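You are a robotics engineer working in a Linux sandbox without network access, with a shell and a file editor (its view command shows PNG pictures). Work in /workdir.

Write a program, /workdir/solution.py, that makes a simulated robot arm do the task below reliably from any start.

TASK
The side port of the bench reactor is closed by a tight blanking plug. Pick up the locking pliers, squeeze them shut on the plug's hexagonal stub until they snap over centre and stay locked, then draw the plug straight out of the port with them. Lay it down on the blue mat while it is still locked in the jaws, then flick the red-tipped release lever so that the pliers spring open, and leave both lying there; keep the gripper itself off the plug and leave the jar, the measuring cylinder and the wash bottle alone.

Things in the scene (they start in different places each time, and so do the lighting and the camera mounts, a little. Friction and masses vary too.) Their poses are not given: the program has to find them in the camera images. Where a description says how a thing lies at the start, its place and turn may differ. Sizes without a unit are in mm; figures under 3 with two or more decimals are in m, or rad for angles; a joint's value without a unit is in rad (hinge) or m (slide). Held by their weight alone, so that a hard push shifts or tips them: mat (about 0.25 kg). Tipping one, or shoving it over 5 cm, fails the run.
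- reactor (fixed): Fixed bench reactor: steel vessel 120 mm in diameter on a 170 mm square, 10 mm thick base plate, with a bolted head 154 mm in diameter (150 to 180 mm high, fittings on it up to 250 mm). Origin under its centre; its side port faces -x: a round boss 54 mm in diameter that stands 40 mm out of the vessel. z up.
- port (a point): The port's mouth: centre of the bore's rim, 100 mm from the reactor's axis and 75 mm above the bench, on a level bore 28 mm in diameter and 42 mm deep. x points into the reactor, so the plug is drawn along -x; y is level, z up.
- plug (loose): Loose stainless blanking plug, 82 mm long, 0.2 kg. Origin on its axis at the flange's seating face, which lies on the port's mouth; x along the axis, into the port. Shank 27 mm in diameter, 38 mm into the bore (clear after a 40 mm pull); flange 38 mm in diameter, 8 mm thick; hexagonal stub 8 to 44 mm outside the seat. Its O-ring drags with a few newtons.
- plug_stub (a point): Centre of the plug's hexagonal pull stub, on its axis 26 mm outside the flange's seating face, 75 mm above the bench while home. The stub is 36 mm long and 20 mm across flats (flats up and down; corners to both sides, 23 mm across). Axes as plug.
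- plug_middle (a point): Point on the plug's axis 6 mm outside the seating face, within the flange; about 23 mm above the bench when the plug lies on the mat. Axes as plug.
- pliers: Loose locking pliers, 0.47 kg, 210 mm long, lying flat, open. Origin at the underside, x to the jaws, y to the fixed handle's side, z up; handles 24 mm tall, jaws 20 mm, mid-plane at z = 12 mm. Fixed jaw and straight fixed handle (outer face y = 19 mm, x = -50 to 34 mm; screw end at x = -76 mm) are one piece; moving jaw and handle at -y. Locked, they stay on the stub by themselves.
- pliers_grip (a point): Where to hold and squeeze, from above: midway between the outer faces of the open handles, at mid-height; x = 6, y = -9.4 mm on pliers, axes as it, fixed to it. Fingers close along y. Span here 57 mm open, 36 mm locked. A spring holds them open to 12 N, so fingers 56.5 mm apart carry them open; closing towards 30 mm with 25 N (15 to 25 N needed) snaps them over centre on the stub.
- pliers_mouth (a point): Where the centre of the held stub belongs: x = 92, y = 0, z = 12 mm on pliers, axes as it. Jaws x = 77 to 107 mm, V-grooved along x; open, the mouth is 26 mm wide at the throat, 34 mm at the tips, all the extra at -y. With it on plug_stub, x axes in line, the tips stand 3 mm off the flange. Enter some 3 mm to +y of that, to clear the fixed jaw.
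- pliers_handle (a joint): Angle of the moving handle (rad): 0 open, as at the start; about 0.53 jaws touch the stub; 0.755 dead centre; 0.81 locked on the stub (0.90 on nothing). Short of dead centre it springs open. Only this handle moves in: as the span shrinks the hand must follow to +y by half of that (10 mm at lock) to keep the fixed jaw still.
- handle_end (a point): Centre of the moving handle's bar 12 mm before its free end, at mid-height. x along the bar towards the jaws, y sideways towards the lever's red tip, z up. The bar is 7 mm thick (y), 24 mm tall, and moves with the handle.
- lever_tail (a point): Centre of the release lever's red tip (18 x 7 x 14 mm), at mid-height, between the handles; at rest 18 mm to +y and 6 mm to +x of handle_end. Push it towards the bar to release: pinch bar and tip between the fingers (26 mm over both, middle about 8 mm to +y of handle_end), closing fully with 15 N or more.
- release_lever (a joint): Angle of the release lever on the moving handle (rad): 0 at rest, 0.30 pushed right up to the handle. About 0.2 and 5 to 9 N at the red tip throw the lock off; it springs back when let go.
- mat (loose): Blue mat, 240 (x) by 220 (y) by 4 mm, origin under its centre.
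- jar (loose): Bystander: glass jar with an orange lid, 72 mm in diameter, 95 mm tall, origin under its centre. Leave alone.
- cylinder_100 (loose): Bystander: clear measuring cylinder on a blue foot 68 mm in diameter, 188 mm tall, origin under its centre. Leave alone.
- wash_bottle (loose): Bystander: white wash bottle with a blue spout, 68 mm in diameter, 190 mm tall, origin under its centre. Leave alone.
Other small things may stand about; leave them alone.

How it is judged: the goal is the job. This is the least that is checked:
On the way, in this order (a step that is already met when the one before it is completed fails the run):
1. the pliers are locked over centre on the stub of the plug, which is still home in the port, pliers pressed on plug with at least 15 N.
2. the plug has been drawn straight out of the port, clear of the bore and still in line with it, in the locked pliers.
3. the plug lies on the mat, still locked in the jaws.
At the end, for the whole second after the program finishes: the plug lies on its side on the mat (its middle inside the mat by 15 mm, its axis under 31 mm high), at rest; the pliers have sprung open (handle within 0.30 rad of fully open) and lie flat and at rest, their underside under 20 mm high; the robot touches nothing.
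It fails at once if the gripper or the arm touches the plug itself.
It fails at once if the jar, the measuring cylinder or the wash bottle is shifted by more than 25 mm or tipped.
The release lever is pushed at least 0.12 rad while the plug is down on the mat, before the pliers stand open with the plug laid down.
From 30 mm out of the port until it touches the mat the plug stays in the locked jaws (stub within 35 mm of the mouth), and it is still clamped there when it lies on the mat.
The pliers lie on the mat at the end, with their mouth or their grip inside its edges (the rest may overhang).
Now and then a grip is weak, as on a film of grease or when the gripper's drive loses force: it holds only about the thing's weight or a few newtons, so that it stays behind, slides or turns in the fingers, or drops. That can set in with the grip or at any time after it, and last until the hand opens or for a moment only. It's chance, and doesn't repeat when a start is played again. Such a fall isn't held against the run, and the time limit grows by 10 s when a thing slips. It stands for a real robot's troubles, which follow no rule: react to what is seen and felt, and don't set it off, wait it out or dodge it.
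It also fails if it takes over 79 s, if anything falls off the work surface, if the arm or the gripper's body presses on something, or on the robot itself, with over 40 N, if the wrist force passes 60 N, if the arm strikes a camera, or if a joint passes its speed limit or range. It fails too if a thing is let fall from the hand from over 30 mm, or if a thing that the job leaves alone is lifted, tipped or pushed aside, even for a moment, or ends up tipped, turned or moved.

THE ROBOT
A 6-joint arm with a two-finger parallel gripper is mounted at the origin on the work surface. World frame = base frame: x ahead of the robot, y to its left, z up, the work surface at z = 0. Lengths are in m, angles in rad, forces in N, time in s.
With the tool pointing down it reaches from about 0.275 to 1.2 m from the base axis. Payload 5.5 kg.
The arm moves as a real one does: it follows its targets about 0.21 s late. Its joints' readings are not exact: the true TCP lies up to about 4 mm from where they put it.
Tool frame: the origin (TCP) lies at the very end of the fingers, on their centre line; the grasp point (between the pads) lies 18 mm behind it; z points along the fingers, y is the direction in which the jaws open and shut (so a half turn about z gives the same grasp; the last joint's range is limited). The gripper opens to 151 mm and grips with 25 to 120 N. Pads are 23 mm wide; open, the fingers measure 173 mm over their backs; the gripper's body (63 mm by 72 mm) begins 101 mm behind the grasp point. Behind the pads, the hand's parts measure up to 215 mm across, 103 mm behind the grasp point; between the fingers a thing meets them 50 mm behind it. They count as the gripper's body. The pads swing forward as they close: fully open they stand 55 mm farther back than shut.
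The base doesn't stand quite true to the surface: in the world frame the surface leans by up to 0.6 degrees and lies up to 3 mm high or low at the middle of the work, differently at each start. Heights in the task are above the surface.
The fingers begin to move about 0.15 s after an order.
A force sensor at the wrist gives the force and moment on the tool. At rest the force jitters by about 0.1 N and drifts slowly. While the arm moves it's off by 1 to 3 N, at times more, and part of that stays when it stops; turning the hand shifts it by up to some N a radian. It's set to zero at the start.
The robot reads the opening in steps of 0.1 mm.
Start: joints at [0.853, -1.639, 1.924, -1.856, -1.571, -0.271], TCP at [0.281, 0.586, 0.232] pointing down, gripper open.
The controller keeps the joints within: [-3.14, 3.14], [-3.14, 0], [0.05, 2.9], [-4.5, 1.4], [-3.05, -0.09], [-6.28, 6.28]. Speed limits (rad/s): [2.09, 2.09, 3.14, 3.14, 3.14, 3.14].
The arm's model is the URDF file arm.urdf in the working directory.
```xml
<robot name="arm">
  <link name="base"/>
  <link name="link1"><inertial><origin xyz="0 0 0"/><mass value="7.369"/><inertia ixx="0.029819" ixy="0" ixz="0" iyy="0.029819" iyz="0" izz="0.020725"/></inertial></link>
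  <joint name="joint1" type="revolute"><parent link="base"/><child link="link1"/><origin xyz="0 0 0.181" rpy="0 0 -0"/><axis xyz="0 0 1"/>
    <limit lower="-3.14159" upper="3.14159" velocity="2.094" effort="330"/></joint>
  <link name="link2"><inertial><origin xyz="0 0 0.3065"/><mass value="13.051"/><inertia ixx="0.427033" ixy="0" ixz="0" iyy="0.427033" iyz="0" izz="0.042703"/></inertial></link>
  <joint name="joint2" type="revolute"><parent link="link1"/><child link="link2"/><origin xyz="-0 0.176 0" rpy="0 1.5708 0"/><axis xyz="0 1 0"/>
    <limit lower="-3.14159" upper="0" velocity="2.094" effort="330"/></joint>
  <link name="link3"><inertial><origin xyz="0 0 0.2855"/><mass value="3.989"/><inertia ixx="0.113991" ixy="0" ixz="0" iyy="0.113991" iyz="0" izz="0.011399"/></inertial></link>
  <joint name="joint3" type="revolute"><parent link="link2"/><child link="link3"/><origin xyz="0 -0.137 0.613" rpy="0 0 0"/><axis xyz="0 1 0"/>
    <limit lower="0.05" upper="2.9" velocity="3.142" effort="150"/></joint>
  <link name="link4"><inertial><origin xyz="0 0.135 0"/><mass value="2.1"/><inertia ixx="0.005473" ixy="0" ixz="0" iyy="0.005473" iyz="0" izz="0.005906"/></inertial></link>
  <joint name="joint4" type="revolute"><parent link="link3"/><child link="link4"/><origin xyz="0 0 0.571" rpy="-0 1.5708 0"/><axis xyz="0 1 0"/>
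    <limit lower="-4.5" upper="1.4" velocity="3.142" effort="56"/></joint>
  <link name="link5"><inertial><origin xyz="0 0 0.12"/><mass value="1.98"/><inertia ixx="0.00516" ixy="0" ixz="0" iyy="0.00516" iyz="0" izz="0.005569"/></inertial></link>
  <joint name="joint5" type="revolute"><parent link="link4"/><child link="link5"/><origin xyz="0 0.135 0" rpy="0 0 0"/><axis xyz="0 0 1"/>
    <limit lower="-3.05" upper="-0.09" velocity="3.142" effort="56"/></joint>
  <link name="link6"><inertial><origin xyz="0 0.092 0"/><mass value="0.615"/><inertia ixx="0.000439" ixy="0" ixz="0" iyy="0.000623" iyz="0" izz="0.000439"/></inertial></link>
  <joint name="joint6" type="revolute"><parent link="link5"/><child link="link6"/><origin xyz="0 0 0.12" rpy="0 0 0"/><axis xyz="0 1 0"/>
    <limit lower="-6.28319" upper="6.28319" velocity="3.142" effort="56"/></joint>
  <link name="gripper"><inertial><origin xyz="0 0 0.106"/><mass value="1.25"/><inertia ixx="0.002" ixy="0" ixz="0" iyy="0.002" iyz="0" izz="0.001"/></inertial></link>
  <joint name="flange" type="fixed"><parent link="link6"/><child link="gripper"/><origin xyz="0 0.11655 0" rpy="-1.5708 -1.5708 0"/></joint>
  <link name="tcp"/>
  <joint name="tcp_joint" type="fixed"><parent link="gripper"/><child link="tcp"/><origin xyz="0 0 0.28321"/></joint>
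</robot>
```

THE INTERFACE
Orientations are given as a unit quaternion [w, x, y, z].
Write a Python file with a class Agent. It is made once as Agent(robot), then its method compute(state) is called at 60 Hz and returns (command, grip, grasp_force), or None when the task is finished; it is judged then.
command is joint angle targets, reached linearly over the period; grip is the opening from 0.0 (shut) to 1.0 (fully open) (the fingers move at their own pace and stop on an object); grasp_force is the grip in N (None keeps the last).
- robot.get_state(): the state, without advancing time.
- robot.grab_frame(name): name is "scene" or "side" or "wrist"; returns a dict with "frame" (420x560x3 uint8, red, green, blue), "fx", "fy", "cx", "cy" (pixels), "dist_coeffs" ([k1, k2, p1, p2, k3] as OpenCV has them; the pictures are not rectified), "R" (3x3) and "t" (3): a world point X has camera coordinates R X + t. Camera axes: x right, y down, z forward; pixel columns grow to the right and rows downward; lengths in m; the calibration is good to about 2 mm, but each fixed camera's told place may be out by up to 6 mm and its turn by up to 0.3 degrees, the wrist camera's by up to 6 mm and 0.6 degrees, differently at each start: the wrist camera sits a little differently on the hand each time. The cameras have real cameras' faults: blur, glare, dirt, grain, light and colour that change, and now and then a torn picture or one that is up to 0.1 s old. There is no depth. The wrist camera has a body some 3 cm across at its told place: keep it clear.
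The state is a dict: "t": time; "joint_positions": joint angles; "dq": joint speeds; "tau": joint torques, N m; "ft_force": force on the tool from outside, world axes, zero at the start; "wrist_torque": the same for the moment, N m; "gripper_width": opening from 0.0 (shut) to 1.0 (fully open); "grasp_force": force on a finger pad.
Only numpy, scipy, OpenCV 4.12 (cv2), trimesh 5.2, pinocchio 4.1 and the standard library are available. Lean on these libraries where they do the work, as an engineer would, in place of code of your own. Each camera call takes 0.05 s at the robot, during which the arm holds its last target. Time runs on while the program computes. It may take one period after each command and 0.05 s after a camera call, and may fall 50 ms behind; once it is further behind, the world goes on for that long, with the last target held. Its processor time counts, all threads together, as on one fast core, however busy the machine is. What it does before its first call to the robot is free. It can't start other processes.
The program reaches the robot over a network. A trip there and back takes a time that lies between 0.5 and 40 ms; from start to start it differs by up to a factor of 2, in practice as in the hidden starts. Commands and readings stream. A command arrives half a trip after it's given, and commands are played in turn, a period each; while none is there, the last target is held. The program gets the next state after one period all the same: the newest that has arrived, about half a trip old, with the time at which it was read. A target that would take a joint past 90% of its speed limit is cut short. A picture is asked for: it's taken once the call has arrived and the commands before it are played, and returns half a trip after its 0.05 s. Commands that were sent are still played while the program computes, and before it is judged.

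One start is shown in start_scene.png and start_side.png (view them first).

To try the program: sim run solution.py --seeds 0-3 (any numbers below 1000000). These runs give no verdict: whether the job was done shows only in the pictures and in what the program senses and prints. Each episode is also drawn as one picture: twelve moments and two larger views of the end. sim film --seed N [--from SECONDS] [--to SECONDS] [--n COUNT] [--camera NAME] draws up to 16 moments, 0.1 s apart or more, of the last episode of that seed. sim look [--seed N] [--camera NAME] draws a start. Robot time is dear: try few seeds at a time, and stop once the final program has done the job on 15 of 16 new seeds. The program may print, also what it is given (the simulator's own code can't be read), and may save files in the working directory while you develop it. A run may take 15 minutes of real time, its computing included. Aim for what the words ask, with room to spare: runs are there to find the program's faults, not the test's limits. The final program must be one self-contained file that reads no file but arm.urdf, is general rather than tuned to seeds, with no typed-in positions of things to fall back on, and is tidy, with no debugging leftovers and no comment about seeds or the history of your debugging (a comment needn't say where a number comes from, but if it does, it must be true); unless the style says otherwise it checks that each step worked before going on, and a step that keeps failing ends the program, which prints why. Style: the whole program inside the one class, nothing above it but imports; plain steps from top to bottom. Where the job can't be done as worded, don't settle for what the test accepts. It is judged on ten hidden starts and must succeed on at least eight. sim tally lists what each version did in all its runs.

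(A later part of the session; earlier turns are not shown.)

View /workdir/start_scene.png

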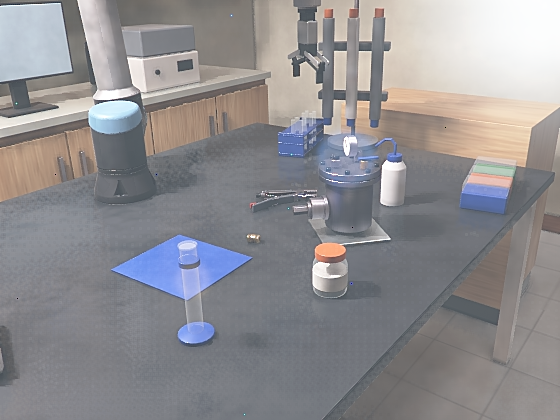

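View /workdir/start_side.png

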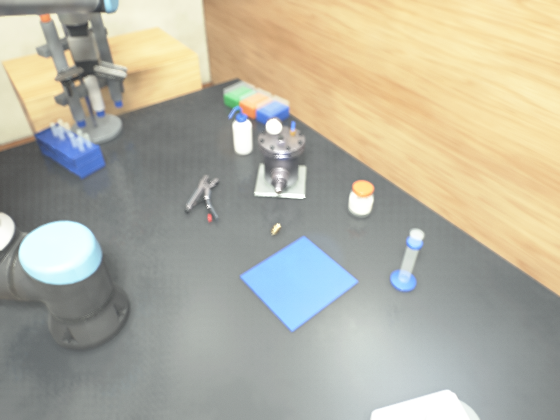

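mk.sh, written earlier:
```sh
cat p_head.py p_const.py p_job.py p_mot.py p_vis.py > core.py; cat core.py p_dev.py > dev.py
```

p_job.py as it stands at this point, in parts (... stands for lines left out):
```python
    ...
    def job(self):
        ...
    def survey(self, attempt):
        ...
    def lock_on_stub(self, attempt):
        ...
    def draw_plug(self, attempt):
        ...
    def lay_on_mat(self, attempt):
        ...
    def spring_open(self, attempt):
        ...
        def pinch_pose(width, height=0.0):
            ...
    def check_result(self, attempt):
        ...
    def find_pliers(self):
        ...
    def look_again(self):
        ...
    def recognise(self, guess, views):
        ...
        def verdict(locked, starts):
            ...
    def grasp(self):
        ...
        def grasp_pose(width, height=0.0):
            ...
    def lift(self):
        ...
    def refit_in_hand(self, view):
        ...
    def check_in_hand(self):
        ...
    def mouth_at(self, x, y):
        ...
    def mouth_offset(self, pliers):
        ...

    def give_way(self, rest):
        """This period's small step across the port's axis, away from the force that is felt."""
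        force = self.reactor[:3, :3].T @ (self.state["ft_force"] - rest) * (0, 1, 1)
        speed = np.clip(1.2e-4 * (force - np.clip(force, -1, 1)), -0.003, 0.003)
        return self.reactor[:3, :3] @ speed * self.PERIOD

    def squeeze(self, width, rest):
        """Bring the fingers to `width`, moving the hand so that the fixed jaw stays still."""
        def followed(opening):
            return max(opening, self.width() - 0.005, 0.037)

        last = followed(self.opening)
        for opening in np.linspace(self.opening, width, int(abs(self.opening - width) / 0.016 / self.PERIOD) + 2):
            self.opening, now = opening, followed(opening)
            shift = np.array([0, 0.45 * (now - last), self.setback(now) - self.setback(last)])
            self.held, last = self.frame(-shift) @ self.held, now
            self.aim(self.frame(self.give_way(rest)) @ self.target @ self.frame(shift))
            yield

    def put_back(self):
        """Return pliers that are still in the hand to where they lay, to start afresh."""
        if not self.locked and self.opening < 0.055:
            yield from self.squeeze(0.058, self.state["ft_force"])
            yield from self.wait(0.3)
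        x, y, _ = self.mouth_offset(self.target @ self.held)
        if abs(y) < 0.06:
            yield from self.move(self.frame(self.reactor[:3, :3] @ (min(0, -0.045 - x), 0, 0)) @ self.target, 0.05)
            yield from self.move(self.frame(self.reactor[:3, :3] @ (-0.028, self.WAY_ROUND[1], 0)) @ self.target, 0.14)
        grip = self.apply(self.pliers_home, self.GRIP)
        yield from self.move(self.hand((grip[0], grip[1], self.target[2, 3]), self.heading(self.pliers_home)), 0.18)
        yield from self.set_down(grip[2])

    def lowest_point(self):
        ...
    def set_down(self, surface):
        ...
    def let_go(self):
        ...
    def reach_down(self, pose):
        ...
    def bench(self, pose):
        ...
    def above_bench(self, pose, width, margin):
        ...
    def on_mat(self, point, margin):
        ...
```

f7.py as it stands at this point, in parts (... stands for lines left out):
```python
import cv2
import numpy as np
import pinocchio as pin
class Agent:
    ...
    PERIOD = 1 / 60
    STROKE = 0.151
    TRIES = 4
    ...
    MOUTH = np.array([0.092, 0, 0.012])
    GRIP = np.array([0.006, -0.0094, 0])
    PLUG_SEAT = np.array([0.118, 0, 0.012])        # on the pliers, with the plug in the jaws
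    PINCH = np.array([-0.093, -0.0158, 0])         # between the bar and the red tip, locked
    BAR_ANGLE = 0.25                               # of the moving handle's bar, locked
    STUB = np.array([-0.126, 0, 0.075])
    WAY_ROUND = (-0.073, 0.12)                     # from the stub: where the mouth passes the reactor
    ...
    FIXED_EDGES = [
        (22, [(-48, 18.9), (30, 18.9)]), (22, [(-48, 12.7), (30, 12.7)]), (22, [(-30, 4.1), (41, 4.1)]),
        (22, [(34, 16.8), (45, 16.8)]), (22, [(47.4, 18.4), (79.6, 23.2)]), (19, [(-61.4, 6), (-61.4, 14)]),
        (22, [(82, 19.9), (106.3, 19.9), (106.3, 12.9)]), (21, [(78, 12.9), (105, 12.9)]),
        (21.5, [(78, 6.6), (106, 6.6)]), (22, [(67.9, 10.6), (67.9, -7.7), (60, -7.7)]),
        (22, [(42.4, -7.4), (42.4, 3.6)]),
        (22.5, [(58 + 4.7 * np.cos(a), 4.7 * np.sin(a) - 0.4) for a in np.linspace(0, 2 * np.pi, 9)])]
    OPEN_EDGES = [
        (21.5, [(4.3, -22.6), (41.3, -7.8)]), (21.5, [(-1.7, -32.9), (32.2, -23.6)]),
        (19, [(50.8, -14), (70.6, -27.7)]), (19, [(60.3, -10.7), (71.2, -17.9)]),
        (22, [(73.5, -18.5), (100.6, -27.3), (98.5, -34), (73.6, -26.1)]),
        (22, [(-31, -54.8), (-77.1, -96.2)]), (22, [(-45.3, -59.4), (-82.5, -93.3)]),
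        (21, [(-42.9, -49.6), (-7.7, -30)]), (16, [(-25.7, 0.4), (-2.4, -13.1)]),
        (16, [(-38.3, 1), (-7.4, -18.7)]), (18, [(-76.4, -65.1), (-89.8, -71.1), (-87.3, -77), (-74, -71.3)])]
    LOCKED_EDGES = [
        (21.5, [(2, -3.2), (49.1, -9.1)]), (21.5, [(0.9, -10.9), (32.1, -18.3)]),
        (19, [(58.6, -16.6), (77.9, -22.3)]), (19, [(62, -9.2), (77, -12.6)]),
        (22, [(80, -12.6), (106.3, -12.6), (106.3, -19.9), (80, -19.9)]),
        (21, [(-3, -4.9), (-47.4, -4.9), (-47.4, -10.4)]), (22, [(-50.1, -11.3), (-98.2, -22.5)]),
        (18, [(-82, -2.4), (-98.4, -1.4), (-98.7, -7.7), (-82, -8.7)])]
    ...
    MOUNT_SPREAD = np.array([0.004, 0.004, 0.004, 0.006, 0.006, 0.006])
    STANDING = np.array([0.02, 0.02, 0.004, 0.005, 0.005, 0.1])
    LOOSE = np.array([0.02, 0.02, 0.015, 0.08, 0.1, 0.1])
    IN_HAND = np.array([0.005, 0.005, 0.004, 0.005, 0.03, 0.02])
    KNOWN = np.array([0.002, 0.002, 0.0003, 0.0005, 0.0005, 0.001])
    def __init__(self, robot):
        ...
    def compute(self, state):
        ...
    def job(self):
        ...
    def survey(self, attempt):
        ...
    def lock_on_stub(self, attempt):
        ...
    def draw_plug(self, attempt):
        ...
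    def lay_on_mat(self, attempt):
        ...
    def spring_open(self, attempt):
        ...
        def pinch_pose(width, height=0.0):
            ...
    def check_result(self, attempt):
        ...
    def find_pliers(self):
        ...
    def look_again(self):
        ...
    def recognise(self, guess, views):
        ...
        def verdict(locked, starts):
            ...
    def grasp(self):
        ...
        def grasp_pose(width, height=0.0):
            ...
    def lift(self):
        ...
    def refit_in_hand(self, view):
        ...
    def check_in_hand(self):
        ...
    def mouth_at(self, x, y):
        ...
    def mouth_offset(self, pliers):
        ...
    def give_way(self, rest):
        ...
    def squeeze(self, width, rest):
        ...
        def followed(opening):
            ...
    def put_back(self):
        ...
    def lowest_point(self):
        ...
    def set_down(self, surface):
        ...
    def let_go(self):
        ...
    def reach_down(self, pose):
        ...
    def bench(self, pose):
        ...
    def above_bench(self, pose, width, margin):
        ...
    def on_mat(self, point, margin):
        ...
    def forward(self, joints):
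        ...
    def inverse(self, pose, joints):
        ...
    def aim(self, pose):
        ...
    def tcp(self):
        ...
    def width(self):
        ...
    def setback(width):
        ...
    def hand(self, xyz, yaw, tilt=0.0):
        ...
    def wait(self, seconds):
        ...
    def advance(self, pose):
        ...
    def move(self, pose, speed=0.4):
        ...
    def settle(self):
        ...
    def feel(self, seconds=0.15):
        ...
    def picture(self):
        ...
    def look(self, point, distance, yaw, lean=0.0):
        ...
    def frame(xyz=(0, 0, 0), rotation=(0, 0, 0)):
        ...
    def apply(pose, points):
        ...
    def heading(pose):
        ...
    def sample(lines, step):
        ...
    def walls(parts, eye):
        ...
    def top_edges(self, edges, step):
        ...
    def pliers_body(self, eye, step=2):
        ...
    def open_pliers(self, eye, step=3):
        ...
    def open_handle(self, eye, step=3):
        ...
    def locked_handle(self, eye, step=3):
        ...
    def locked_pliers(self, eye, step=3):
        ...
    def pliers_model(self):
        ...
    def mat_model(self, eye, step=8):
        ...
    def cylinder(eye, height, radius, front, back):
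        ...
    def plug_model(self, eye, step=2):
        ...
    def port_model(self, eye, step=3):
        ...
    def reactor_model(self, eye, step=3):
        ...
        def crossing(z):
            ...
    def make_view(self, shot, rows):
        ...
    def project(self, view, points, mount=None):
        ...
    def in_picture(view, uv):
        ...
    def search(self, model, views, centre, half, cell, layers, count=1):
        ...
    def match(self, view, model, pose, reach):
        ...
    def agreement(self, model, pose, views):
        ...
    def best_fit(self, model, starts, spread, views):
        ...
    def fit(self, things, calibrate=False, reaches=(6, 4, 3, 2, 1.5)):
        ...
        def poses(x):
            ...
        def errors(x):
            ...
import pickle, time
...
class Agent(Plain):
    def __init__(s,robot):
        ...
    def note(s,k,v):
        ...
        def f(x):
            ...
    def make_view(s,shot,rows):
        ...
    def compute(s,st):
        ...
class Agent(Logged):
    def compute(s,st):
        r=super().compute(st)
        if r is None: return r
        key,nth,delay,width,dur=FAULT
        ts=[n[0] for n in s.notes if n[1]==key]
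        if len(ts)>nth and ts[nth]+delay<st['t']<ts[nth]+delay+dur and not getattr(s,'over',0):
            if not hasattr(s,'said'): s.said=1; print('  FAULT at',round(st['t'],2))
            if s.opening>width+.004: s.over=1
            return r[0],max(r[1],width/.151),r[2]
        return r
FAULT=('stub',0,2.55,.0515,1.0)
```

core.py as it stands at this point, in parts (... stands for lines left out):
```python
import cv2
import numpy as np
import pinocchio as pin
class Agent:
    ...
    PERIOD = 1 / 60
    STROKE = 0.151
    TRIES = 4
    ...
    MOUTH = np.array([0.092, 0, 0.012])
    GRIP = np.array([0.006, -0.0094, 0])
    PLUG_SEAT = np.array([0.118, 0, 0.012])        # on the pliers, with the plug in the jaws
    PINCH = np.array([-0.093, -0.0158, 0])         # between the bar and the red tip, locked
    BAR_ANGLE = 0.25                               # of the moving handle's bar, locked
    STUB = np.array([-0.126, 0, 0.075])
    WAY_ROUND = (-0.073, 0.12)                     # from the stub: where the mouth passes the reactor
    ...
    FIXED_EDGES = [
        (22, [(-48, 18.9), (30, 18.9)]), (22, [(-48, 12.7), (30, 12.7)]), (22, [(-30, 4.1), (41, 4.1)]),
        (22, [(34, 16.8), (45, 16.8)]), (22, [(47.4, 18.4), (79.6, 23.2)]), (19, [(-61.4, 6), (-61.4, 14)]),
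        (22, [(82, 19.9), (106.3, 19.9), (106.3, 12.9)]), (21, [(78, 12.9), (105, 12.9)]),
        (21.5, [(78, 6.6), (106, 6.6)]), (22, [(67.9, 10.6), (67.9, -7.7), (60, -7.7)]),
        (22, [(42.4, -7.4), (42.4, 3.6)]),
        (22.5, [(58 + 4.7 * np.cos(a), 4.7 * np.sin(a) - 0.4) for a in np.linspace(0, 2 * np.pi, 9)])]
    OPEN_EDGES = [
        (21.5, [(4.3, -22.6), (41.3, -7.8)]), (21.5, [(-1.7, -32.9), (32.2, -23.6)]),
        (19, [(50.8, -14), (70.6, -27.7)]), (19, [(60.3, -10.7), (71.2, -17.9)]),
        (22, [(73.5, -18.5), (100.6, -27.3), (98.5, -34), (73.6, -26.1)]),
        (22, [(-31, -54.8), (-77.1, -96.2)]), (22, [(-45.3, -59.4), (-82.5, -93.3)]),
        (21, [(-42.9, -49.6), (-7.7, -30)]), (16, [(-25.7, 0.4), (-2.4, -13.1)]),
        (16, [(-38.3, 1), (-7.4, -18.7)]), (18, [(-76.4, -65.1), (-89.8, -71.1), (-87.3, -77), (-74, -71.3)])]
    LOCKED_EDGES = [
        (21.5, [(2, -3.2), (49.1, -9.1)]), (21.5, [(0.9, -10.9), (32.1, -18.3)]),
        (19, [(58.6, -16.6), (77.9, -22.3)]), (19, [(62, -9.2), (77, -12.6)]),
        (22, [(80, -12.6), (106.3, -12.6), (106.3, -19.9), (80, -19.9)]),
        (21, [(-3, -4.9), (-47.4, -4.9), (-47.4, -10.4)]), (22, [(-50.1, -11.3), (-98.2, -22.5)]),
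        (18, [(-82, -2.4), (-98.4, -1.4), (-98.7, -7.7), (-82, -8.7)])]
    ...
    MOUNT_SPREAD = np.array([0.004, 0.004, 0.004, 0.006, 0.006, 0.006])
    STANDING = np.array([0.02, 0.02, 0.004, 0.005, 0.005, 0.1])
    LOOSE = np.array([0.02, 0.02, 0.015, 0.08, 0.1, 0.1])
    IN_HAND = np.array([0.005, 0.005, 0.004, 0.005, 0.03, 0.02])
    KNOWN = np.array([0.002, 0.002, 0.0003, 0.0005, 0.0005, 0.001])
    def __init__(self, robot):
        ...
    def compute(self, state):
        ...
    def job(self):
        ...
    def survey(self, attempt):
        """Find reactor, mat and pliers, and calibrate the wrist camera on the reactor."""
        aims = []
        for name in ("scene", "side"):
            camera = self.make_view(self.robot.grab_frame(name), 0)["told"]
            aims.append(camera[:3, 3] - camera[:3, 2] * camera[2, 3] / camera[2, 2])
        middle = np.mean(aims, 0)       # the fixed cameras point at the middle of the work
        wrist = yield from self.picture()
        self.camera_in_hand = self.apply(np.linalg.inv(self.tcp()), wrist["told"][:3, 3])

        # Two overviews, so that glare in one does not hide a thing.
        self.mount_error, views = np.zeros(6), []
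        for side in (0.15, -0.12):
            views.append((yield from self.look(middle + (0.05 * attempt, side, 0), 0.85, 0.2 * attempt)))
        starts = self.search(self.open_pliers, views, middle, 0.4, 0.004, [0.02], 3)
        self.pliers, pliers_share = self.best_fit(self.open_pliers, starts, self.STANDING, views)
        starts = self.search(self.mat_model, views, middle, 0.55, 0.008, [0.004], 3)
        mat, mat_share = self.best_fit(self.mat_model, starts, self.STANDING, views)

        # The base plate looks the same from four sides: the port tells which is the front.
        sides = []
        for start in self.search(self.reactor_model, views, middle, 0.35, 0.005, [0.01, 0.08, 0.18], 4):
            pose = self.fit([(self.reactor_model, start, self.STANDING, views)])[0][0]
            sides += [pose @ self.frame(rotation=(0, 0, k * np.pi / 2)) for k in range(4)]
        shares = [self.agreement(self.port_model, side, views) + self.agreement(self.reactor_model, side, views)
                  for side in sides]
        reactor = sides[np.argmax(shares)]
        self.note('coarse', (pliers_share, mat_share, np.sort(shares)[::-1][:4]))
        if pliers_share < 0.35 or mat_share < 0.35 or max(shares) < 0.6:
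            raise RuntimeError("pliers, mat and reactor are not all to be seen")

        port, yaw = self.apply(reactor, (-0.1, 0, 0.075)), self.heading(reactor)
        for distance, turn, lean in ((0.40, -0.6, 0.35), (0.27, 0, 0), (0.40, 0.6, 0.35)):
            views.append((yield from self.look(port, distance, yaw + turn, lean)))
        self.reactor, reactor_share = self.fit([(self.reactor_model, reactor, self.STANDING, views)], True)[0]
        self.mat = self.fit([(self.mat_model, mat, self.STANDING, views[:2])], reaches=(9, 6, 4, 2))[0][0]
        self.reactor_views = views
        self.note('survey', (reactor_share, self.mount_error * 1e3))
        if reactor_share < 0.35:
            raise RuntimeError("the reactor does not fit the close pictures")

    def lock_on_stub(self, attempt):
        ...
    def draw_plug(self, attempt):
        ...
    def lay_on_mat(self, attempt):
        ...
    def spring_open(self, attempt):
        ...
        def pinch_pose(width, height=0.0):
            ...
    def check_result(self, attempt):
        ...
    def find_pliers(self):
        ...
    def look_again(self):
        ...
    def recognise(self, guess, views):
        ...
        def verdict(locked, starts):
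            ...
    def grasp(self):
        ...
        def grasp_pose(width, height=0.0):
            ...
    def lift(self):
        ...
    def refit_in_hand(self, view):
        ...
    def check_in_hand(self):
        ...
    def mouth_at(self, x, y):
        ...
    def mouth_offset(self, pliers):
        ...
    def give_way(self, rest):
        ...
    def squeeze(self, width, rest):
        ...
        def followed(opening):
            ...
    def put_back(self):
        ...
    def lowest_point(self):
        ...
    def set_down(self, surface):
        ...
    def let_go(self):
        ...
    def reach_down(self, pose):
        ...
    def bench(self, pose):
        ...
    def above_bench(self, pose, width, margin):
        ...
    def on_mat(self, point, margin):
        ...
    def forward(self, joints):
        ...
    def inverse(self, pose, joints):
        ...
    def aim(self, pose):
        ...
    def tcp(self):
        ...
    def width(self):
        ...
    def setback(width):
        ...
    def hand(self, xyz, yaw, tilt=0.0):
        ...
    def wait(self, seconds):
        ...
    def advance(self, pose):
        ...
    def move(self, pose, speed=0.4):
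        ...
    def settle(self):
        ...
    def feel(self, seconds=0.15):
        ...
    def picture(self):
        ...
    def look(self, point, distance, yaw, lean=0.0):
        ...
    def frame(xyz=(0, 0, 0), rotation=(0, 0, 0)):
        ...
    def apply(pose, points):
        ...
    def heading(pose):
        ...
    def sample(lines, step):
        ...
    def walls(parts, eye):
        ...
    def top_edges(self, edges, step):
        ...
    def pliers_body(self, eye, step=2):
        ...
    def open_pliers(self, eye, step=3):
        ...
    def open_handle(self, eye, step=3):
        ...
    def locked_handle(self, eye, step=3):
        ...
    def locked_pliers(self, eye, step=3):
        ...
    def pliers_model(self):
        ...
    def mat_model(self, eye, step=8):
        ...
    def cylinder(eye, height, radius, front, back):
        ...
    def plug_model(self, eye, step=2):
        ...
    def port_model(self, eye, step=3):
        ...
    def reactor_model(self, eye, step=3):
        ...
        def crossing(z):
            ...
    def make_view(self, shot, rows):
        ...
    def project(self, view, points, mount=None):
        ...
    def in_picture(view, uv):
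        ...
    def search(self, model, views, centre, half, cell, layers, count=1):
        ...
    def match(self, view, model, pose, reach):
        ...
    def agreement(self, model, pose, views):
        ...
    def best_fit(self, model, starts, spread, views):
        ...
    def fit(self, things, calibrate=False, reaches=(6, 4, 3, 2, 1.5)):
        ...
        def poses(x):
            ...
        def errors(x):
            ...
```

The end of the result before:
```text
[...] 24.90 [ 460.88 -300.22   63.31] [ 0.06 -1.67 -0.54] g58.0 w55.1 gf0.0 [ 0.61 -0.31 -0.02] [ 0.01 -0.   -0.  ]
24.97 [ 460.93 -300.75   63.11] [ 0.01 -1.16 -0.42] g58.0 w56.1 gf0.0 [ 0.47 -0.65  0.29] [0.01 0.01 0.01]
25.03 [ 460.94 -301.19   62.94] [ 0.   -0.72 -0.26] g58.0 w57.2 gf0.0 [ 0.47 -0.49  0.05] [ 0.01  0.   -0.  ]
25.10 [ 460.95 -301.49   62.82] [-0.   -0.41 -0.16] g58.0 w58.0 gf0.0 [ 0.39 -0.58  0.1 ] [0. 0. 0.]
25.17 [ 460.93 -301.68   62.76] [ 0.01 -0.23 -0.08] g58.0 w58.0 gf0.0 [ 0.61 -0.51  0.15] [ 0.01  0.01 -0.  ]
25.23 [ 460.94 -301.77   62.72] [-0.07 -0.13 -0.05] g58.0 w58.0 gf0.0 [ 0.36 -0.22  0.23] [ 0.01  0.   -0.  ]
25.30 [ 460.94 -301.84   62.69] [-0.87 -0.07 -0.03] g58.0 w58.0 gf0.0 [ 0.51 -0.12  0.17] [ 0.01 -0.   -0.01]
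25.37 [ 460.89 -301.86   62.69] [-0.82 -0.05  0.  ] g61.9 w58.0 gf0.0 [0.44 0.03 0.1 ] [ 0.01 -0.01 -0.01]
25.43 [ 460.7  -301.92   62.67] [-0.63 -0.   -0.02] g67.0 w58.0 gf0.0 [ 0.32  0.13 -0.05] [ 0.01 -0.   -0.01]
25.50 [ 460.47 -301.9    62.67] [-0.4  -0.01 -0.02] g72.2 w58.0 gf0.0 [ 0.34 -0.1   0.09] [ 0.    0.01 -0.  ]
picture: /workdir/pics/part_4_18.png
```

```bash
cd /workdir; python3 - <<'E'
def rep(a,b):
    global j
    assert j.count(a)==1,(j.count(a),a)
    j=j.replace(a,b)
j=open('p_job.py').read()
rep("def squeeze(self, width, rest):","def squeeze(self, width, rest, speed=0.016):")
rep("/ 0.016 / self.PERIOD","/ speed / self.PERIOD")
rep('''            yield from self.squeeze(0.058, self.state["ft_force"])
''','''            # Slowly, or the damped handle lags behind the fingers and the grip is lost.
            rest = yield from self.feel(0.05)
            yield from self.squeeze(self.width(), rest)
            yield from self.squeeze(0.058, rest, 0.0025)
''')
open('p_job.py','w').write(j)
E
sh mk.sh; mkf(){ (cat dev.py p_fault.py; echo "FAULT=$2") > $1.py; }
mkf f7 "('stub',0,2.55,.0515,1.0)"; sim run f7.py --seeds 20
```

```text
seed 20: ran (68.81 s, 1.38 s of it while the program computed)
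  peaks (forces smoothed over 0.04 s; joint_speed as a share of its limit): {'wrist_N': 14.4, 'joint_speed': 0.61}
  printed:
      [3.8] coarse 0.961 0.949 [1.32 0.53 0.49 0.41]
      [9.2] survey 0.656 [ 0.65  1.2  -0.06  7.98  2.79  0.65]
      [10.8] rec O 0.847 L 0.117
      [12.4] rec O 0.839 L 0.166
      [12.4] found O 0.887 [492.93 289.66   0.77] [-0. -0.] 1.03
      [13.8] again [ 0.06  -0.055  0.163] [ 0. -0.]
      [17.2] grasp 0.0587 9.89 [ 0.7  -0.29  2.57]
      [18.4] inhand 0.911 [-0.13  0.7  -0.18 -0.09  0.24 -0.05]
      [22.0] inhand 0.902 [-0.044 -0.033 -0.347 -0.071  0.038 -0.208]
      [22.0] stub 0.799
      FAULT at 24.58
      [25.2] bite 0.0515 3.51
    25.2 s, lock_on_stub: the jaws do not bite on the stub
      [34.6] down 9.03 3.39 -1.09
      [36.7] rec O 0.793 L 0.133
      [36.7] found O 0.793 [491.61 290.51   1.18] [-0.012 -0.012] 0.998
      [38.0] again [ 0.014 -0.162  0.047] [-0.013 -0.012]
      [41.3] grasp 0.0587 9.84 [ 0.58 -0.25  3.25]
      [42.5] inhand 0.922 [-0.12  0.75  0.   -0.05  0.19  0.  ]
      [46.2] inhand 0.935 [-0.079  0.006 -0.209 -0.091  0.111 -0.206]
      [46.2] stub 0.788
      [49.3] bite 0.0459 15.5
      [50.4] lock 0.0371 40.9 [ 1.33 -3.28  2.59]
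      [50.5] inhand 0.608 [-0.94 -0.02 -1.42 -0.98  0.65 -1.64]
      [53.1] inhand 0.648 [ 0.95  1.13 -0.95  1.05  0.06 -0.76]
      [53.1] drawn [-61.39   1.1   -2.68]
      [53.3] weight 7.09 0.576
      [56.7] down 10.7 11.9 -1.54
      [58.8] rec O 0.167 L 0.904
      [58.8] found L 0.904 [ 455.81 -296.66   12.58] [ 0.023 -0.001] 0.945
      [60.1] again [-0.14 -0.08 -0.83] [ 0.029 -0.001]
      [63.6] pinch 0.00832 9.75 [0.56 1.53 6.24]
      [65.8] rec O 0.121 L 0.33 O 0.819
      [65.8] found O 0.819 [ 432.16 -273.29    8.1 ] [-0.014 -0.01 ] 0.655
      [67.2] result 0.734 0.834 0.0751 [49.3  45.09 22.86 31.29 40.76 14.76]
    Done at 67.2 s: plug on the mat, pliers open.
    data/r_217838_153.pkl
seed 20 drawn, picture: /workdir/pics/film_29_20.png
1 run
```

```bash
cd /workdir; grep -v "self.note(" core.py > solution.py; awk 'length>120{print FILENAME": "FNR": "length}' solution.py; wc -l solution.py; sed -n 1,520p solution.py
```

```text
846 solution.py
import cv2
import numpy as np
import pinocchio as pin


class Agent:
    """Draws the reactor's blanking plug with the locking pliers and leaves both on the mat.

    Things are found by fitting edge models to wrist camera pictures, which also calibrates the
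    camera's mount. Every step is a generator that yields once per control period and raises
    RuntimeError when its own check fails; `job` lists the steps in order.
    """

    PERIOD = 1 / 60
    STROKE = 0.151
    TRIES = 4

    # Points in their things' own frames.
    MOUTH = np.array([0.092, 0, 0.012])
    GRIP = np.array([0.006, -0.0094, 0])
    PLUG_SEAT = np.array([0.118, 0, 0.012])        # on the pliers, with the plug in the jaws
    PINCH = np.array([-0.093, -0.0158, 0])         # between the bar and the red tip, locked
    BAR_ANGLE = 0.25                               # of the moving handle's bar, locked
    STUB = np.array([-0.126, 0, 0.075])
    WAY_ROUND = (-0.073, 0.12)                     # from the stub: where the mouth passes the reactor

    # Edges of the pliers seen from above, in mm: (height, polyline).
    FIXED_EDGES = [
        (22, [(-48, 18.9), (30, 18.9)]), (22, [(-48, 12.7), (30, 12.7)]), (22, [(-30, 4.1), (41, 4.1)]),
        (22, [(34, 16.8), (45, 16.8)]), (22, [(47.4, 18.4), (79.6, 23.2)]), (19, [(-61.4, 6), (-61.4, 14)]),
        (22, [(82, 19.9), (106.3, 19.9), (106.3, 12.9)]), (21, [(78, 12.9), (105, 12.9)]),
        (21.5, [(78, 6.6), (106, 6.6)]), (22, [(67.9, 10.6), (67.9, -7.7), (60, -7.7)]),
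        (22, [(42.4, -7.4), (42.4, 3.6)]),
        (22.5, [(58 + 4.7 * np.cos(a), 4.7 * np.sin(a) - 0.4) for a in np.linspace(0, 2 * np.pi, 9)])]
    OPEN_EDGES = [
        (21.5, [(4.3, -22.6), (41.3, -7.8)]), (21.5, [(-1.7, -32.9), (32.2, -23.6)]),
        (19, [(50.8, -14), (70.6, -27.7)]), (19, [(60.3, -10.7), (71.2, -17.9)]),
        (22, [(73.5, -18.5), (100.6, -27.3), (98.5, -34), (73.6, -26.1)]),
        (22, [(-31, -54.8), (-77.1, -96.2)]), (22, [(-45.3, -59.4), (-82.5, -93.3)]),
        (21, [(-42.9, -49.6), (-7.7, -30)]), (16, [(-25.7, 0.4), (-2.4, -13.1)]),
        (16, [(-38.3, 1), (-7.4, -18.7)]), (18, [(-76.4, -65.1), (-89.8, -71.1), (-87.3, -77), (-74, -71.3)])]
    LOCKED_EDGES = [
        (21.5, [(2, -3.2), (49.1, -9.1)]), (21.5, [(0.9, -10.9), (32.1, -18.3)]),
        (19, [(58.6, -16.6), (77.9, -22.3)]), (19, [(62, -9.2), (77, -12.6)]),
        (22, [(80, -12.6), (106.3, -12.6), (106.3, -19.9), (80, -19.9)]),
        (21, [(-3, -4.9), (-47.4, -4.9), (-47.4, -10.4)]), (22, [(-50.1, -11.3), (-98.2, -22.5)]),
        (18, [(-82, -2.4), (-98.4, -1.4), (-98.7, -7.7), (-82, -8.7)])]

    # How far a pose may be from its guess: x, y, z, roll, pitch, yaw.
    MOUNT_SPREAD = np.array([0.004, 0.004, 0.004, 0.006, 0.006, 0.006])
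    STANDING = np.array([0.02, 0.02, 0.004, 0.005, 0.005, 0.1])
    LOOSE = np.array([0.02, 0.02, 0.015, 0.08, 0.1, 0.1])
    IN_HAND = np.array([0.005, 0.005, 0.004, 0.005, 0.03, 0.02])
    KNOWN = np.array([0.002, 0.002, 0.0003, 0.0005, 0.0005, 0.001])

    def __init__(self, robot):
        self.robot = robot
        self.arm = pin.buildModelFromUrdf("arm.urdf")
        self.arm_data = self.arm.createData()
        self.tcp_id = self.arm.getFrameId("tcp")
        self.state = robot.get_state()
        self.joints = np.array(self.state["joint_positions"])
        self.target = self.forward(self.joints)
        self.opening, self.force = self.STROKE, 25.0

        self.camera_in_hand = None
        self.mount_error = np.zeros(6)
        self.reactor_views, self.pliers_views = [], []
        self.reactor = self.mat = self.pliers = self.pliers_home = None
        self.held = None        # the pliers' pose in the tool frame while the hand has them
        self.locked = False
        self.slack_periods = 0  # periods on end without force on the fingers
        self.doubt = 0          # falls and failed looks since the pliers were last found
        self.steps = self.job()

    def compute(self, state):
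        self.state = state
        try:
            next(self.steps)
        except StopIteration:
            return None
        except RuntimeError as reason:
            print(f"Giving up at {state['t']:.1f} s: {reason}")
            return None
        return self.joints, self.opening / self.STROKE, self.force

    # ------------------------------------------------------------------ the job

    def job(self):
        for step in (self.survey, self.lock_on_stub, self.draw_plug, self.lay_on_mat,
                     self.spring_open, self.check_result):
            for attempt in range(self.TRIES):
                try:
                    yield from step(attempt)
                    break
                except RuntimeError as reason:
                    print(f"{self.state['t']:.1f} s, {step.__name__}: {reason}")
            else:
                raise RuntimeError(f"{step.__name__} failed {self.TRIES} times")
        print(f"Done at {self.state['t']:.1f} s: plug on the mat, pliers open.")

    def survey(self, attempt):
        """Find reactor, mat and pliers, and calibrate the wrist camera on the reactor."""
        aims = []
        for name in ("scene", "side"):
            camera = self.make_view(self.robot.grab_frame(name), 0)["told"]
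            aims.append(camera[:3, 3] - camera[:3, 2] * camera[2, 3] / camera[2, 2])
        middle = np.mean(aims, 0)       # the fixed cameras point at the middle of the work
        wrist = yield from self.picture()
        self.camera_in_hand = self.apply(np.linalg.inv(self.tcp()), wrist["told"][:3, 3])

        # Two overviews, so that glare in one does not hide a thing.
        self.mount_error, views = np.zeros(6), []
        for side in (0.15, -0.12):
            views.append((yield from self.look(middle + (0.05 * attempt, side, 0), 0.85, 0.2 * attempt)))
        starts = self.search(self.open_pliers, views, middle, 0.4, 0.004, [0.02], 3)
        self.pliers, pliers_share = self.best_fit(self.open_pliers, starts, self.STANDING, views)
        starts = self.search(self.mat_model, views, middle, 0.55, 0.008, [0.004], 3)
        mat, mat_share = self.best_fit(self.mat_model, starts, self.STANDING, views)

        # The base plate looks the same from four sides: the port tells which is the front.
        sides = []
        for start in self.search(self.reactor_model, views, middle, 0.35, 0.005, [0.01, 0.08, 0.18], 4):
            pose = self.fit([(self.reactor_model, start, self.STANDING, views)])[0][0]
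            sides += [pose @ self.frame(rotation=(0, 0, k * np.pi / 2)) for k in range(4)]
        shares = [self.agreement(self.port_model, side, views) + self.agreement(self.reactor_model, side, views)
                  for side in sides]
        reactor = sides[np.argmax(shares)]
        if pliers_share < 0.35 or mat_share < 0.35 or max(shares) < 0.6:
            raise RuntimeError("pliers, mat and reactor are not all to be seen")

        port, yaw = self.apply(reactor, (-0.1, 0, 0.075)), self.heading(reactor)
        for distance, turn, lean in ((0.40, -0.6, 0.35), (0.27, 0, 0), (0.40, 0.6, 0.35)):
            views.append((yield from self.look(port, distance, yaw + turn, lean)))
        self.reactor, reactor_share = self.fit([(self.reactor_model, reactor, self.STANDING, views)], True)[0]
        self.mat = self.fit([(self.mat_model, mat, self.STANDING, views[:2])], reaches=(9, 6, 4, 2))[0][0]
        self.reactor_views = views
        if reactor_share < 0.35:
            raise RuntimeError("the reactor does not fit the close pictures")

    def lock_on_stub(self, attempt):
        """Pick the pliers up open, slide the jaws over the stub and squeeze them over centre."""
        if self.held is not None and self.state["grasp_force"] > 1:
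            yield from self.put_back()
        yield from self.find_pliers()
        if self.locked and np.linalg.norm(self.mouth_offset(self.pliers)) < 0.025:
            return      # they left the fingers as they snapped shut, and hang on the stub
        if self.locked:
            yield from self.spring_open(attempt)
        yield from self.grasp()
        yield from self.lift()
        yield from self.check_in_hand()
        yield from self.move(self.mouth_at(*self.WAY_ROUND), 0.16)
        yield from self.move(self.mouth_at(-0.038, 0.0025), 0.13)

        # Jaws and stub in one picture: what is left of the camera's error cancels.
        view = yield from self.check_in_hand()
        self.reactor, share = self.fit([(self.port_model, self.reactor, self.KNOWN, [view])], reaches=(3, 2, 1.5))[0]
        if share < 0.25:
            raise RuntimeError("the stub is not in front of the jaws")
        yield from self.move(self.mouth_at(-0.036, 0.0025), 0.05)
        rest = yield from self.feel()
        for x in np.arange(-0.036, -0.001, 0.025 * self.PERIOD):
            yield from self.advance(self.mouth_at(x, 0.0025))
            if np.linalg.norm(self.state["ft_force"] - rest) > 4:
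                raise RuntimeError("the jaws do not slide over the stub")
        yield from self.move(self.mouth_at(-0.001, 0), 0.01)

        # Squeeze. The jaws must bite before dead centre, or the pliers would lock on nothing.
        self.force = 40.0
        yield from self.squeeze(0.0455, rest)
        yield from self.wait(0.25)
        if self.state["grasp_force"] < 8 or self.width() > 0.048:
            raise RuntimeError("the jaws do not bite on the stub")
        yield from self.squeeze(0.033, rest)
        yield from self.wait(0.25)
        self.locked = self.width() < 0.044
        if not self.locked:
            raise RuntimeError("the pliers did not snap over centre")
        self.refit_in_hand((yield from self.picture()))
        if self.mouth_offset(self.tcp() @ self.held)[0] < -0.028:
            raise RuntimeError("the pliers locked short of the stub")

    def draw_plug(self, attempt):
        """Pull along the port's axis until the plug is well clear."""
        if self.held is None:
            yield from self.find_pliers()
            if np.linalg.norm(self.mouth_offset(self.pliers)[1:]) > 0.02:
                return      # the plug was out already and fell with them
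            yield from self.grasp()
            yield from self.move(self.mouth_at(self.mouth_offset(self.pliers)[0], 0), 0.015)    # take out the sag
        rest, width = np.array([0, 0, -6.0]), self.width()      # pliers and plug weigh about 6 N
        while (drawn := -self.mouth_offset(self.target @ self.held)[0]) < 0.062:
            speed = 0.025 if drawn < 0.042 else 0.05
            step = self.give_way(rest) - self.reactor[:3, 0] * speed * self.PERIOD
            yield from self.advance(self.frame(step) @ self.target)
            if np.linalg.norm(self.state["ft_force"]) > 40:
                self.aim(self.tcp())
                yield from self.let_go()
                raise RuntimeError("the plug is stuck")
            if abs(self.width() - width) > 0.0012:
                # The grip is giving way. Let go only while the bore still carries the plug.
                self.refit_in_hand((yield from self.picture()))
                if self.mouth_offset(self.tcp() @ self.held)[0] > -0.02:
                    yield from self.let_go()
                    raise RuntimeError("the fingers slide on the handles")
                width = self.width()

        view = yield from self.picture()
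        self.refit_in_hand(view)
        pliers = self.tcp() @ self.held
        if self.mouth_offset(pliers)[0] > -0.048:
            raise RuntimeError("the plug is not yet clear of the bore")
        weight = -(yield from self.feel(0.1))[2]
        seen = self.fit([(self.plug_model, pliers @ self.frame(self.PLUG_SEAT), self.IN_HAND, [view])])[0][1]
        if seen < 0.25 and 3.5 < weight < 5.7:
            raise RuntimeError("the pliers came away without the plug")

    def lay_on_mat(self, attempt):
        """Lay plug and pliers down along the mat's nearest diagonal, where their length fits."""
        if self.held is None:
            yield from self.find_pliers()
            if not self.locked:
                raise RuntimeError("the pliers came unlocked before the plug was on the mat")
            if self.on_mat(self.apply(self.pliers, self.PLUG_SEAT), 0.04):
                return
            yield from self.grasp()
            yield from self.lift()
            self.refit_in_hand((yield from self.picture()))

        # If the pliers have turned in the fingers, carry them high enough for their lowest point.
        surface = self.mat[2, 3] + 0.004
        if (rise := surface + 0.042 - self.lowest_point()) > 0:
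            yield from self.move(self.frame((0, 0, rise)) @ self.target, 0.1)
        diagonals = self.heading(self.mat) + np.arctan2(110, 120) * np.array([[1], [-1]]) + np.pi * np.arange(-2, 3)
        yaw = min(diagonals.ravel(), key=lambda a: abs(a - self.heading(self.target)))
        spot = self.apply(self.frame(self.mat[:3, 3], (0, 0, yaw)), (0.075, 0, 0))
        goal = self.hand((0, 0, self.target[2, 3]), yaw)
        goal[:2, 3] = (spot - self.apply(goal @ self.held, self.PLUG_SEAT))[:2]
        yield from self.move(goal, 0.18)
        yield from self.set_down(surface)

        yield from self.find_pliers()
        if not self.locked or not self.on_mat(self.apply(self.pliers, self.PLUG_SEAT), 0.04):
            raise RuntimeError("the plug does not lie well inside the mat, locked in the jaws")

    def spring_open(self, attempt):
        """Pinch the red tip against the handle's bar, keeping the bar where it is."""
        def pinch_pose(width, height=0.0):
            spot = self.pliers @ self.frame(self.PINCH, (0, 0, self.BAR_ANGLE))
            xyz = self.apply(spot, (0, min(0, width - 0.028) / 2, 0))
            pose = self.hand(xyz + (0, 0, height + 0.005 - self.setback(0.02)), self.heading(spot))
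            return self.above_bench(pose, 0.02, 0.006)

        yield from self.find_pliers()
        if not self.locked:
            return
        self.opening, self.force = 0.040, 25.0
        yield from self.move(pinch_pose(0.040, 0.06))
        yield from self.look_again()
        yield from self.reach_down(pinch_pose(0.040))
        for width in np.r_[np.linspace(0.040, 0.028, 10), np.linspace(0.028, 0.008, 40)]:
            self.opening = width
            yield from self.advance(pinch_pose(max(width, 0.014)))
        yield from self.wait(0.3)
        yield from self.let_go()
        yield from self.find_pliers()
        if self.locked:
            raise RuntimeError("the pliers did not spring open")

    def check_result(self, attempt):
        """With the hand raised clear: pliers wide open on the mat, plug on the mat, both at rest."""
        places = []
        for _ in range(2):
            yield from self.wait(0.4)
            view = yield from self.picture()
            self.pliers = self.fit([(self.open_pliers, self.pliers, self.LOOSE, [view])])[0][0]
            seat = self.apply(self.pliers, self.PLUG_SEAT)
            level = self.frame((seat[0], seat[1], self.mat[2, 3] + 0.023), (0, 0, self.heading(self.pliers)))
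            plug, share = self.best_fit(self.plug_model, [level @ self.frame((0, y, 0)) for y in (0, -0.005, -0.01)],
                                        self.STANDING, [view])
            places.append([self.apply(plug, (-0.006, 0, 0)), self.apply(self.pliers, self.MOUTH)])
        handle = self.agreement(self.open_handle, self.pliers, [view])
        moved = np.linalg.norm(np.diff(places, axis=0)[0, :, :2], axis=1).max()
        if share < 0.3 or not self.on_mat(places[1][0], 0.02):
            raise RuntimeError("the plug is not to be seen on the mat")
        if handle < 0.4 or not self.on_mat(places[1][1], 0.0):
            raise RuntimeError("the pliers do not lie wide open on the mat")
        if moved > 0.0015:
            raise RuntimeError("plug or pliers are still moving")

    # ------------------------------------------------------------------ handling the pliers

    def find_pliers(self):
        """Locate the pliers near their last known pose and tell whether they are locked."""
        if self.pliers_views:
            return      # found, and not touched since
        if self.opening < self.STROKE:
            yield from self.let_go()
        guess, views, first = self.pliers, [], self.pliers_home is None
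        self.doubt += 1
        if first or self.doubt > 1:
            yaw = self.heading(guess)
            turn = np.clip(self.heading(self.target) - yaw, -0.5, 0.5) if self.doubt == 1 else 0.4 * (-1) ** self.doubt
            views.append((yield from self.look(self.apply(guess, (0.01, 0, 0.012)), 0.54, yaw + turn, 0.3)))
            guess, _ = self.recognise(guess, views)
        yield from self.move(self.hand(self.apply(guess, self.GRIP) + (0, 0, 0.17), self.heading(guess)))
        views.append((yield from self.picture()))
        self.pliers, share = self.recognise(guess, views)
        if first:
            # They lie flat, and these views from new directions improve the calibration.
            flat = self.frame(self.pliers[:3, 3], (0, 0, self.heading(self.pliers)))
            things = [(self.pliers_model(), flat, self.STANDING, views),
                      (self.reactor_model, self.reactor, self.STANDING, self.reactor_views)]
            (self.pliers, share), (self.reactor, _) = self.fit(things, True)
            self.pliers_home = self.pliers
        self.pliers_views, self.doubt = views, 0

    def look_again(self):
        """Refine the pliers' pose with a close picture, just before the fingers go down."""
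        views, self.pliers_views = self.pliers_views + [(yield from self.picture())], []
        before = self.pliers
        self.pliers = self.fit([(self.pliers_model(), self.pliers, self.IN_HAND, views)], reaches=(3, 2, 1.5))[0][0]

    def recognise(self, guess, views):
        """The pliers' pose near `guess`, however they have fallen; sets `locked` to suit."""
        def verdict(locked, starts):
            whole, moving = (self.locked_pliers, self.locked_handle) if locked else (self.open_pliers, self.open_handle)
            pose, share = self.best_fit(whole, starts, self.LOOSE, views)
            return min(share, self.agreement(moving, pose, views)), locked, pose

        verdicts = [verdict(locked, [guess]) for locked in (False, True)]
        if max(v[0] for v in verdicts) < 0.7:
            for locked, model in ((False, self.open_pliers), (True, self.locked_pliers)):
                level = self.search(model, views[-1:], guess[:2, 3], 0.15, 0.003, [0.028])[0]
                verdicts.append(verdict(locked, [level]))
                if verdicts[-1][0] < 0.7:
                    tilts = [(roll, pitch, 0) for roll in (-0.35, 0, 0.35) for pitch in (-0.25, 0, 0.25)]
                    verdicts.append(verdict(locked, [level @ self.frame((0, 0, 0.015), tilt) for tilt in tilts]))
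                if verdicts[-1][0] >= 0.7:
                    break
        share, locked, pose = max(verdicts, key=lambda v: v[0])
        if share < 0.42 or pose[2, 3] < self.bench(pose) - 0.015:
            raise RuntimeError("the pliers are not to be seen")
        self.locked = locked
        return pose, share

    def grasp(self):
        """Take the pliers by the handles: firmly if locked, else just enough to carry them open."""
        def grasp_pose(width, height=0.0):
            centre = (self.GRIP[0], 0 if self.locked else self.GRIP[1], 0.0035 - self.setback(width) + height)
            return self.above_bench(self.pliers @ self.frame(centre, (np.pi, 0, 0)), width, 0.001)

        span = 0.042 if self.locked else 0.0605
        self.opening, self.force = span + 0.014, 40.0 if self.locked else 25.0
        yield from self.move(grasp_pose(span, 0.04))
        yield from self.look_again()
        yield from self.reach_down(grasp_pose(span))
        for width in np.r_[np.linspace(self.opening, span, 15), np.arange(span, span - 0.006, -0.004 * self.PERIOD)]:
            self.opening = width
            yield from self.advance(grasp_pose(min(width, span)))
            if self.state["grasp_force"] > 5 and self.width() < span:
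                break
        else:
            raise RuntimeError("the fingers did not get hold of the handles")
        if self.locked:
            self.opening = 0.033
        yield from self.wait(0.3)
        self.held, self.slack_periods = np.linalg.inv(self.tcp()) @ self.pliers, 0

    def lift(self):
        """Bring the pliers level to the stub's height, first drawing them clear of the port."""
        x, y, z = self.mouth_offset(self.pliers)
        if x > -0.06 and abs(y) < 0.09:
            back = self.reactor[:3, :3] @ (-0.06 - x, 0, 0)
            up = np.array([0, 0, 0.012 if z < -0.03 else 0])
            yield from self.move(self.frame(up) @ self.target, 0.05)
            yield from self.move(self.frame(back) @ self.target, 0.06)
        grip = self.target[:3, 3]
        yield from self.move(self.hand((grip[0], grip[1], self.mouth_at(0, 0)[2, 3]), self.heading(self.target)), 0.09)

    def refit_in_hand(self, view):
        """Update `held` from a picture. Returns how far the jaws or the handles have shifted."""
        model = self.locked_pliers if self.locked else self.pliers_body
        before = self.tcp() @ self.held
        pose, share = self.fit([(model, before, self.IN_HAND, [view])])[0]
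        if share < 0.6:
            starts = [before @ self.frame((x, 0, 0), (0, pitch, 0))
                      for x in (-0.01, 0, 0.01, 0.02) for pitch in (-0.15, 0, 0.2, 0.4)]
            pose, share = self.best_fit(model, starts, self.LOOSE, [view])
        ends = np.array([self.MOUTH, self.GRIP])
        if not self.locked and 0 < self.apply(pose - before, self.MOUTH)[2] < 0.005:
            # Pliers do not climb in the fingers: glare on their bevels makes them look nearer.
            pose, share = self.fit([(model, before, self.IN_HAND * (1, 1, 0.05, 1, 0.05, 1), [view])])[0]
        if share < 0.4:
            return np.inf
        self.held = np.linalg.inv(self.tcp()) @ pose
        return np.linalg.norm(self.apply(pose, ends) - self.apply(before, ends), axis=1).max()

    def check_in_hand(self):
        view = yield from self.picture()
        if self.refit_in_hand(view) > 0.005:
            raise RuntimeError("the pliers have shifted in the fingers")
        return view

    def mouth_at(self, x, y):
        """The tool pose that puts the held pliers in line with the stub, their mouth (x, y) off it."""
        return self.reactor @ self.frame(self.STUB + (x, y, 0) - self.MOUTH) @ np.linalg.inv(self.held)

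    def mouth_offset(self, pliers):
        """The pliers' mouth from the stub's home, in the reactor's axes."""
        return self.apply(np.linalg.inv(self.reactor) @ pliers, self.MOUTH) - self.STUB

    def give_way(self, rest):
        """This period's small step across the port's axis, away from the force that is felt."""
        force = self.reactor[:3, :3].T @ (self.state["ft_force"] - rest) * (0, 1, 1)
        speed = np.clip(1.2e-4 * (force - np.clip(force, -1, 1)), -0.003, 0.003)
        return self.reactor[:3, :3] @ speed * self.PERIOD

    def squeeze(self, width, rest, speed=0.016):
        """Bring the fingers to `width`, moving the hand so that the fixed jaw stays still."""
        def followed(opening):
            return max(opening, self.width() - 0.005, 0.037)

        last = followed(self.opening)
        for opening in np.linspace(self.opening, width, int(abs(self.opening - width) / speed / self.PERIOD) + 2):
            self.opening, now = opening, followed(opening)
            shift = np.array([0, 0.45 * (now - last), self.setback(now) - self.setback(last)])
            self.held, last = self.frame(-shift) @ self.held, now
            self.aim(self.frame(self.give_way(rest)) @ self.target @ self.frame(shift))
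            yield

    def put_back(self):
        """Return pliers that are still in the hand to where they lay, to start afresh."""
        if not self.locked and self.opening < 0.055:
            # Slowly, or the damped handle lags behind the fingers and the grip is lost.
            rest = yield from self.feel(0.05)
            yield from self.squeeze(self.width(), rest)
            yield from self.squeeze(0.058, rest, 0.0025)
            yield from self.wait(0.3)
        x, y, _ = self.mouth_offset(self.target @ self.held)
        if abs(y) < 0.06:
            yield from self.move(self.frame(self.reactor[:3, :3] @ (min(0, -0.045 - x), 0, 0)) @ self.target, 0.05)
            yield from self.move(self.frame(self.reactor[:3, :3] @ (-0.028, self.WAY_ROUND[1], 0)) @ self.target, 0.14)
        grip = self.apply(self.pliers_home, self.GRIP)
        yield from self.move(self.hand((grip[0], grip[1], self.target[2, 3]), self.heading(self.pliers_home)), 0.18)
        yield from self.set_down(grip[2])

    def lowest_point(self):
        """The height of the lowest part of what the hand holds, at the hand's target."""
        ends = [(-0.09, 0, 0), (0.107, 0, 0)] + ([(0.114, 0, -0.007), (0.156, 0, -0.002)] if self.locked else [])
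        return self.apply(self.target @ self.held, ends)[:, 2].min()

    def set_down(self, surface):
        """Lower the pliers until the surface carries them, then let go."""
        yield from self.settle()
        rest = yield from self.feel(0.1)
        while self.state["ft_force"][2] - rest[2] < 9:
            fingertips = self.target[2, 3] + self.setback(self.width()) - surface
            if fingertips < -0.004:
                break
            speed = np.clip(5 * (self.lowest_point() - surface - 0.005), 0.02 if fingertips > 0.028 else 0.008, 0.07)
            yield from self.advance(self.frame((0, 0, -speed * self.PERIOD)) @ self.target)
        self.aim(self.tcp())
        yield from self.let_go()

    def let_go(self):
        """Ease the fingers apart, draw them up clear, and only then open them wide."""
        if self.held is not None:
            self.pliers, self.held = self.tcp() @ self.held, None
        for opening in np.linspace(self.width(), min(self.width() + 0.022, self.STROKE), 18):
            self.opening = opening
            yield
        yield from self.wait(0.2)
        yield from self.move(self.target @ self.frame((0, 0, -0.05)), 0.12)
        self.opening = self.STROKE

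    def reach_down(self, pose):
        """Lower the open fingers round a thing, slowly enough to stop if they land on something."""
        start = pose @ self.frame((0, 0, -0.034))
        yield from self.move(start, 0.1)
        yield from self.wait(0.15)
        rest = yield from self.feel(0.05)
        for height in np.linspace(0.034, 0, round(0.034 / 0.02 / self.PERIOD)):
            yield from self.advance(pose @ self.frame((0, 0, -height)))
            if self.state["ft_force"][2] - rest[2] > 5:
                self.aim(self.tcp() @ self.frame((0, 0, -0.003)))
                yield from self.move(start, 0.1)
                raise RuntimeError("the fingers landed on something")
        yield from self.wait(0.1)

    def bench(self, pose):
        """The bench's height under `pose`, from the things that stand on it."""
        feet = np.array([thing[:3, 3] for thing in (self.reactor, self.mat, self.pliers_home) if thing is not None])
        return np.average(feet[:, 2], weights=1 / (np.sum((feet[:, :2] - pose[:2, 3]) ** 2, axis=1) + 1e-4))

    def above_bench(self, pose, width, margin):
        """`pose`, drawn back if need be so that the fingertips stay `margin` above the bench."""
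        side = width / 2 + 0.018
        tips = self.apply(pose, [(x, y, -self.setback(width)) for x in (-0.012, 0.012) for y in (-side, side)])
        return pose @ self.frame((0, 0, min(0, tips[:, 2].min() - self.bench(pose) - margin)))

    def on_mat(self, point, margin):
        x, y, z = self.apply(np.linalg.inv(self.mat), point)
        return abs(x) < 0.12 - margin and abs(y) < 0.11 - margin and z < 0.04

    # ------------------------------------------------------------------ motion

    def forward(self, joints):
        pin.framesForwardKinematics(self.arm, self.arm_data, np.array(joints))
        return self.arm_data.oMf[self.tcp_id].homogeneous.copy()

    def inverse(self, pose, joints):
        for _ in range(20):
            now = self.forward(joints)
            error = np.r_[pose[:3, 3] - now[:3, 3], pin.log3(pose[:3, :3] @ now[:3, :3].T)]
            if abs(error).max() < 1e-6:
                return joints
            jacobian = pin.computeFrameJacobian(self.arm, self.arm_data, joints, self.tcp_id, pin.LOCAL_WORLD_ALIGNED)
            step = np.linalg.solve(jacobian, error)
```

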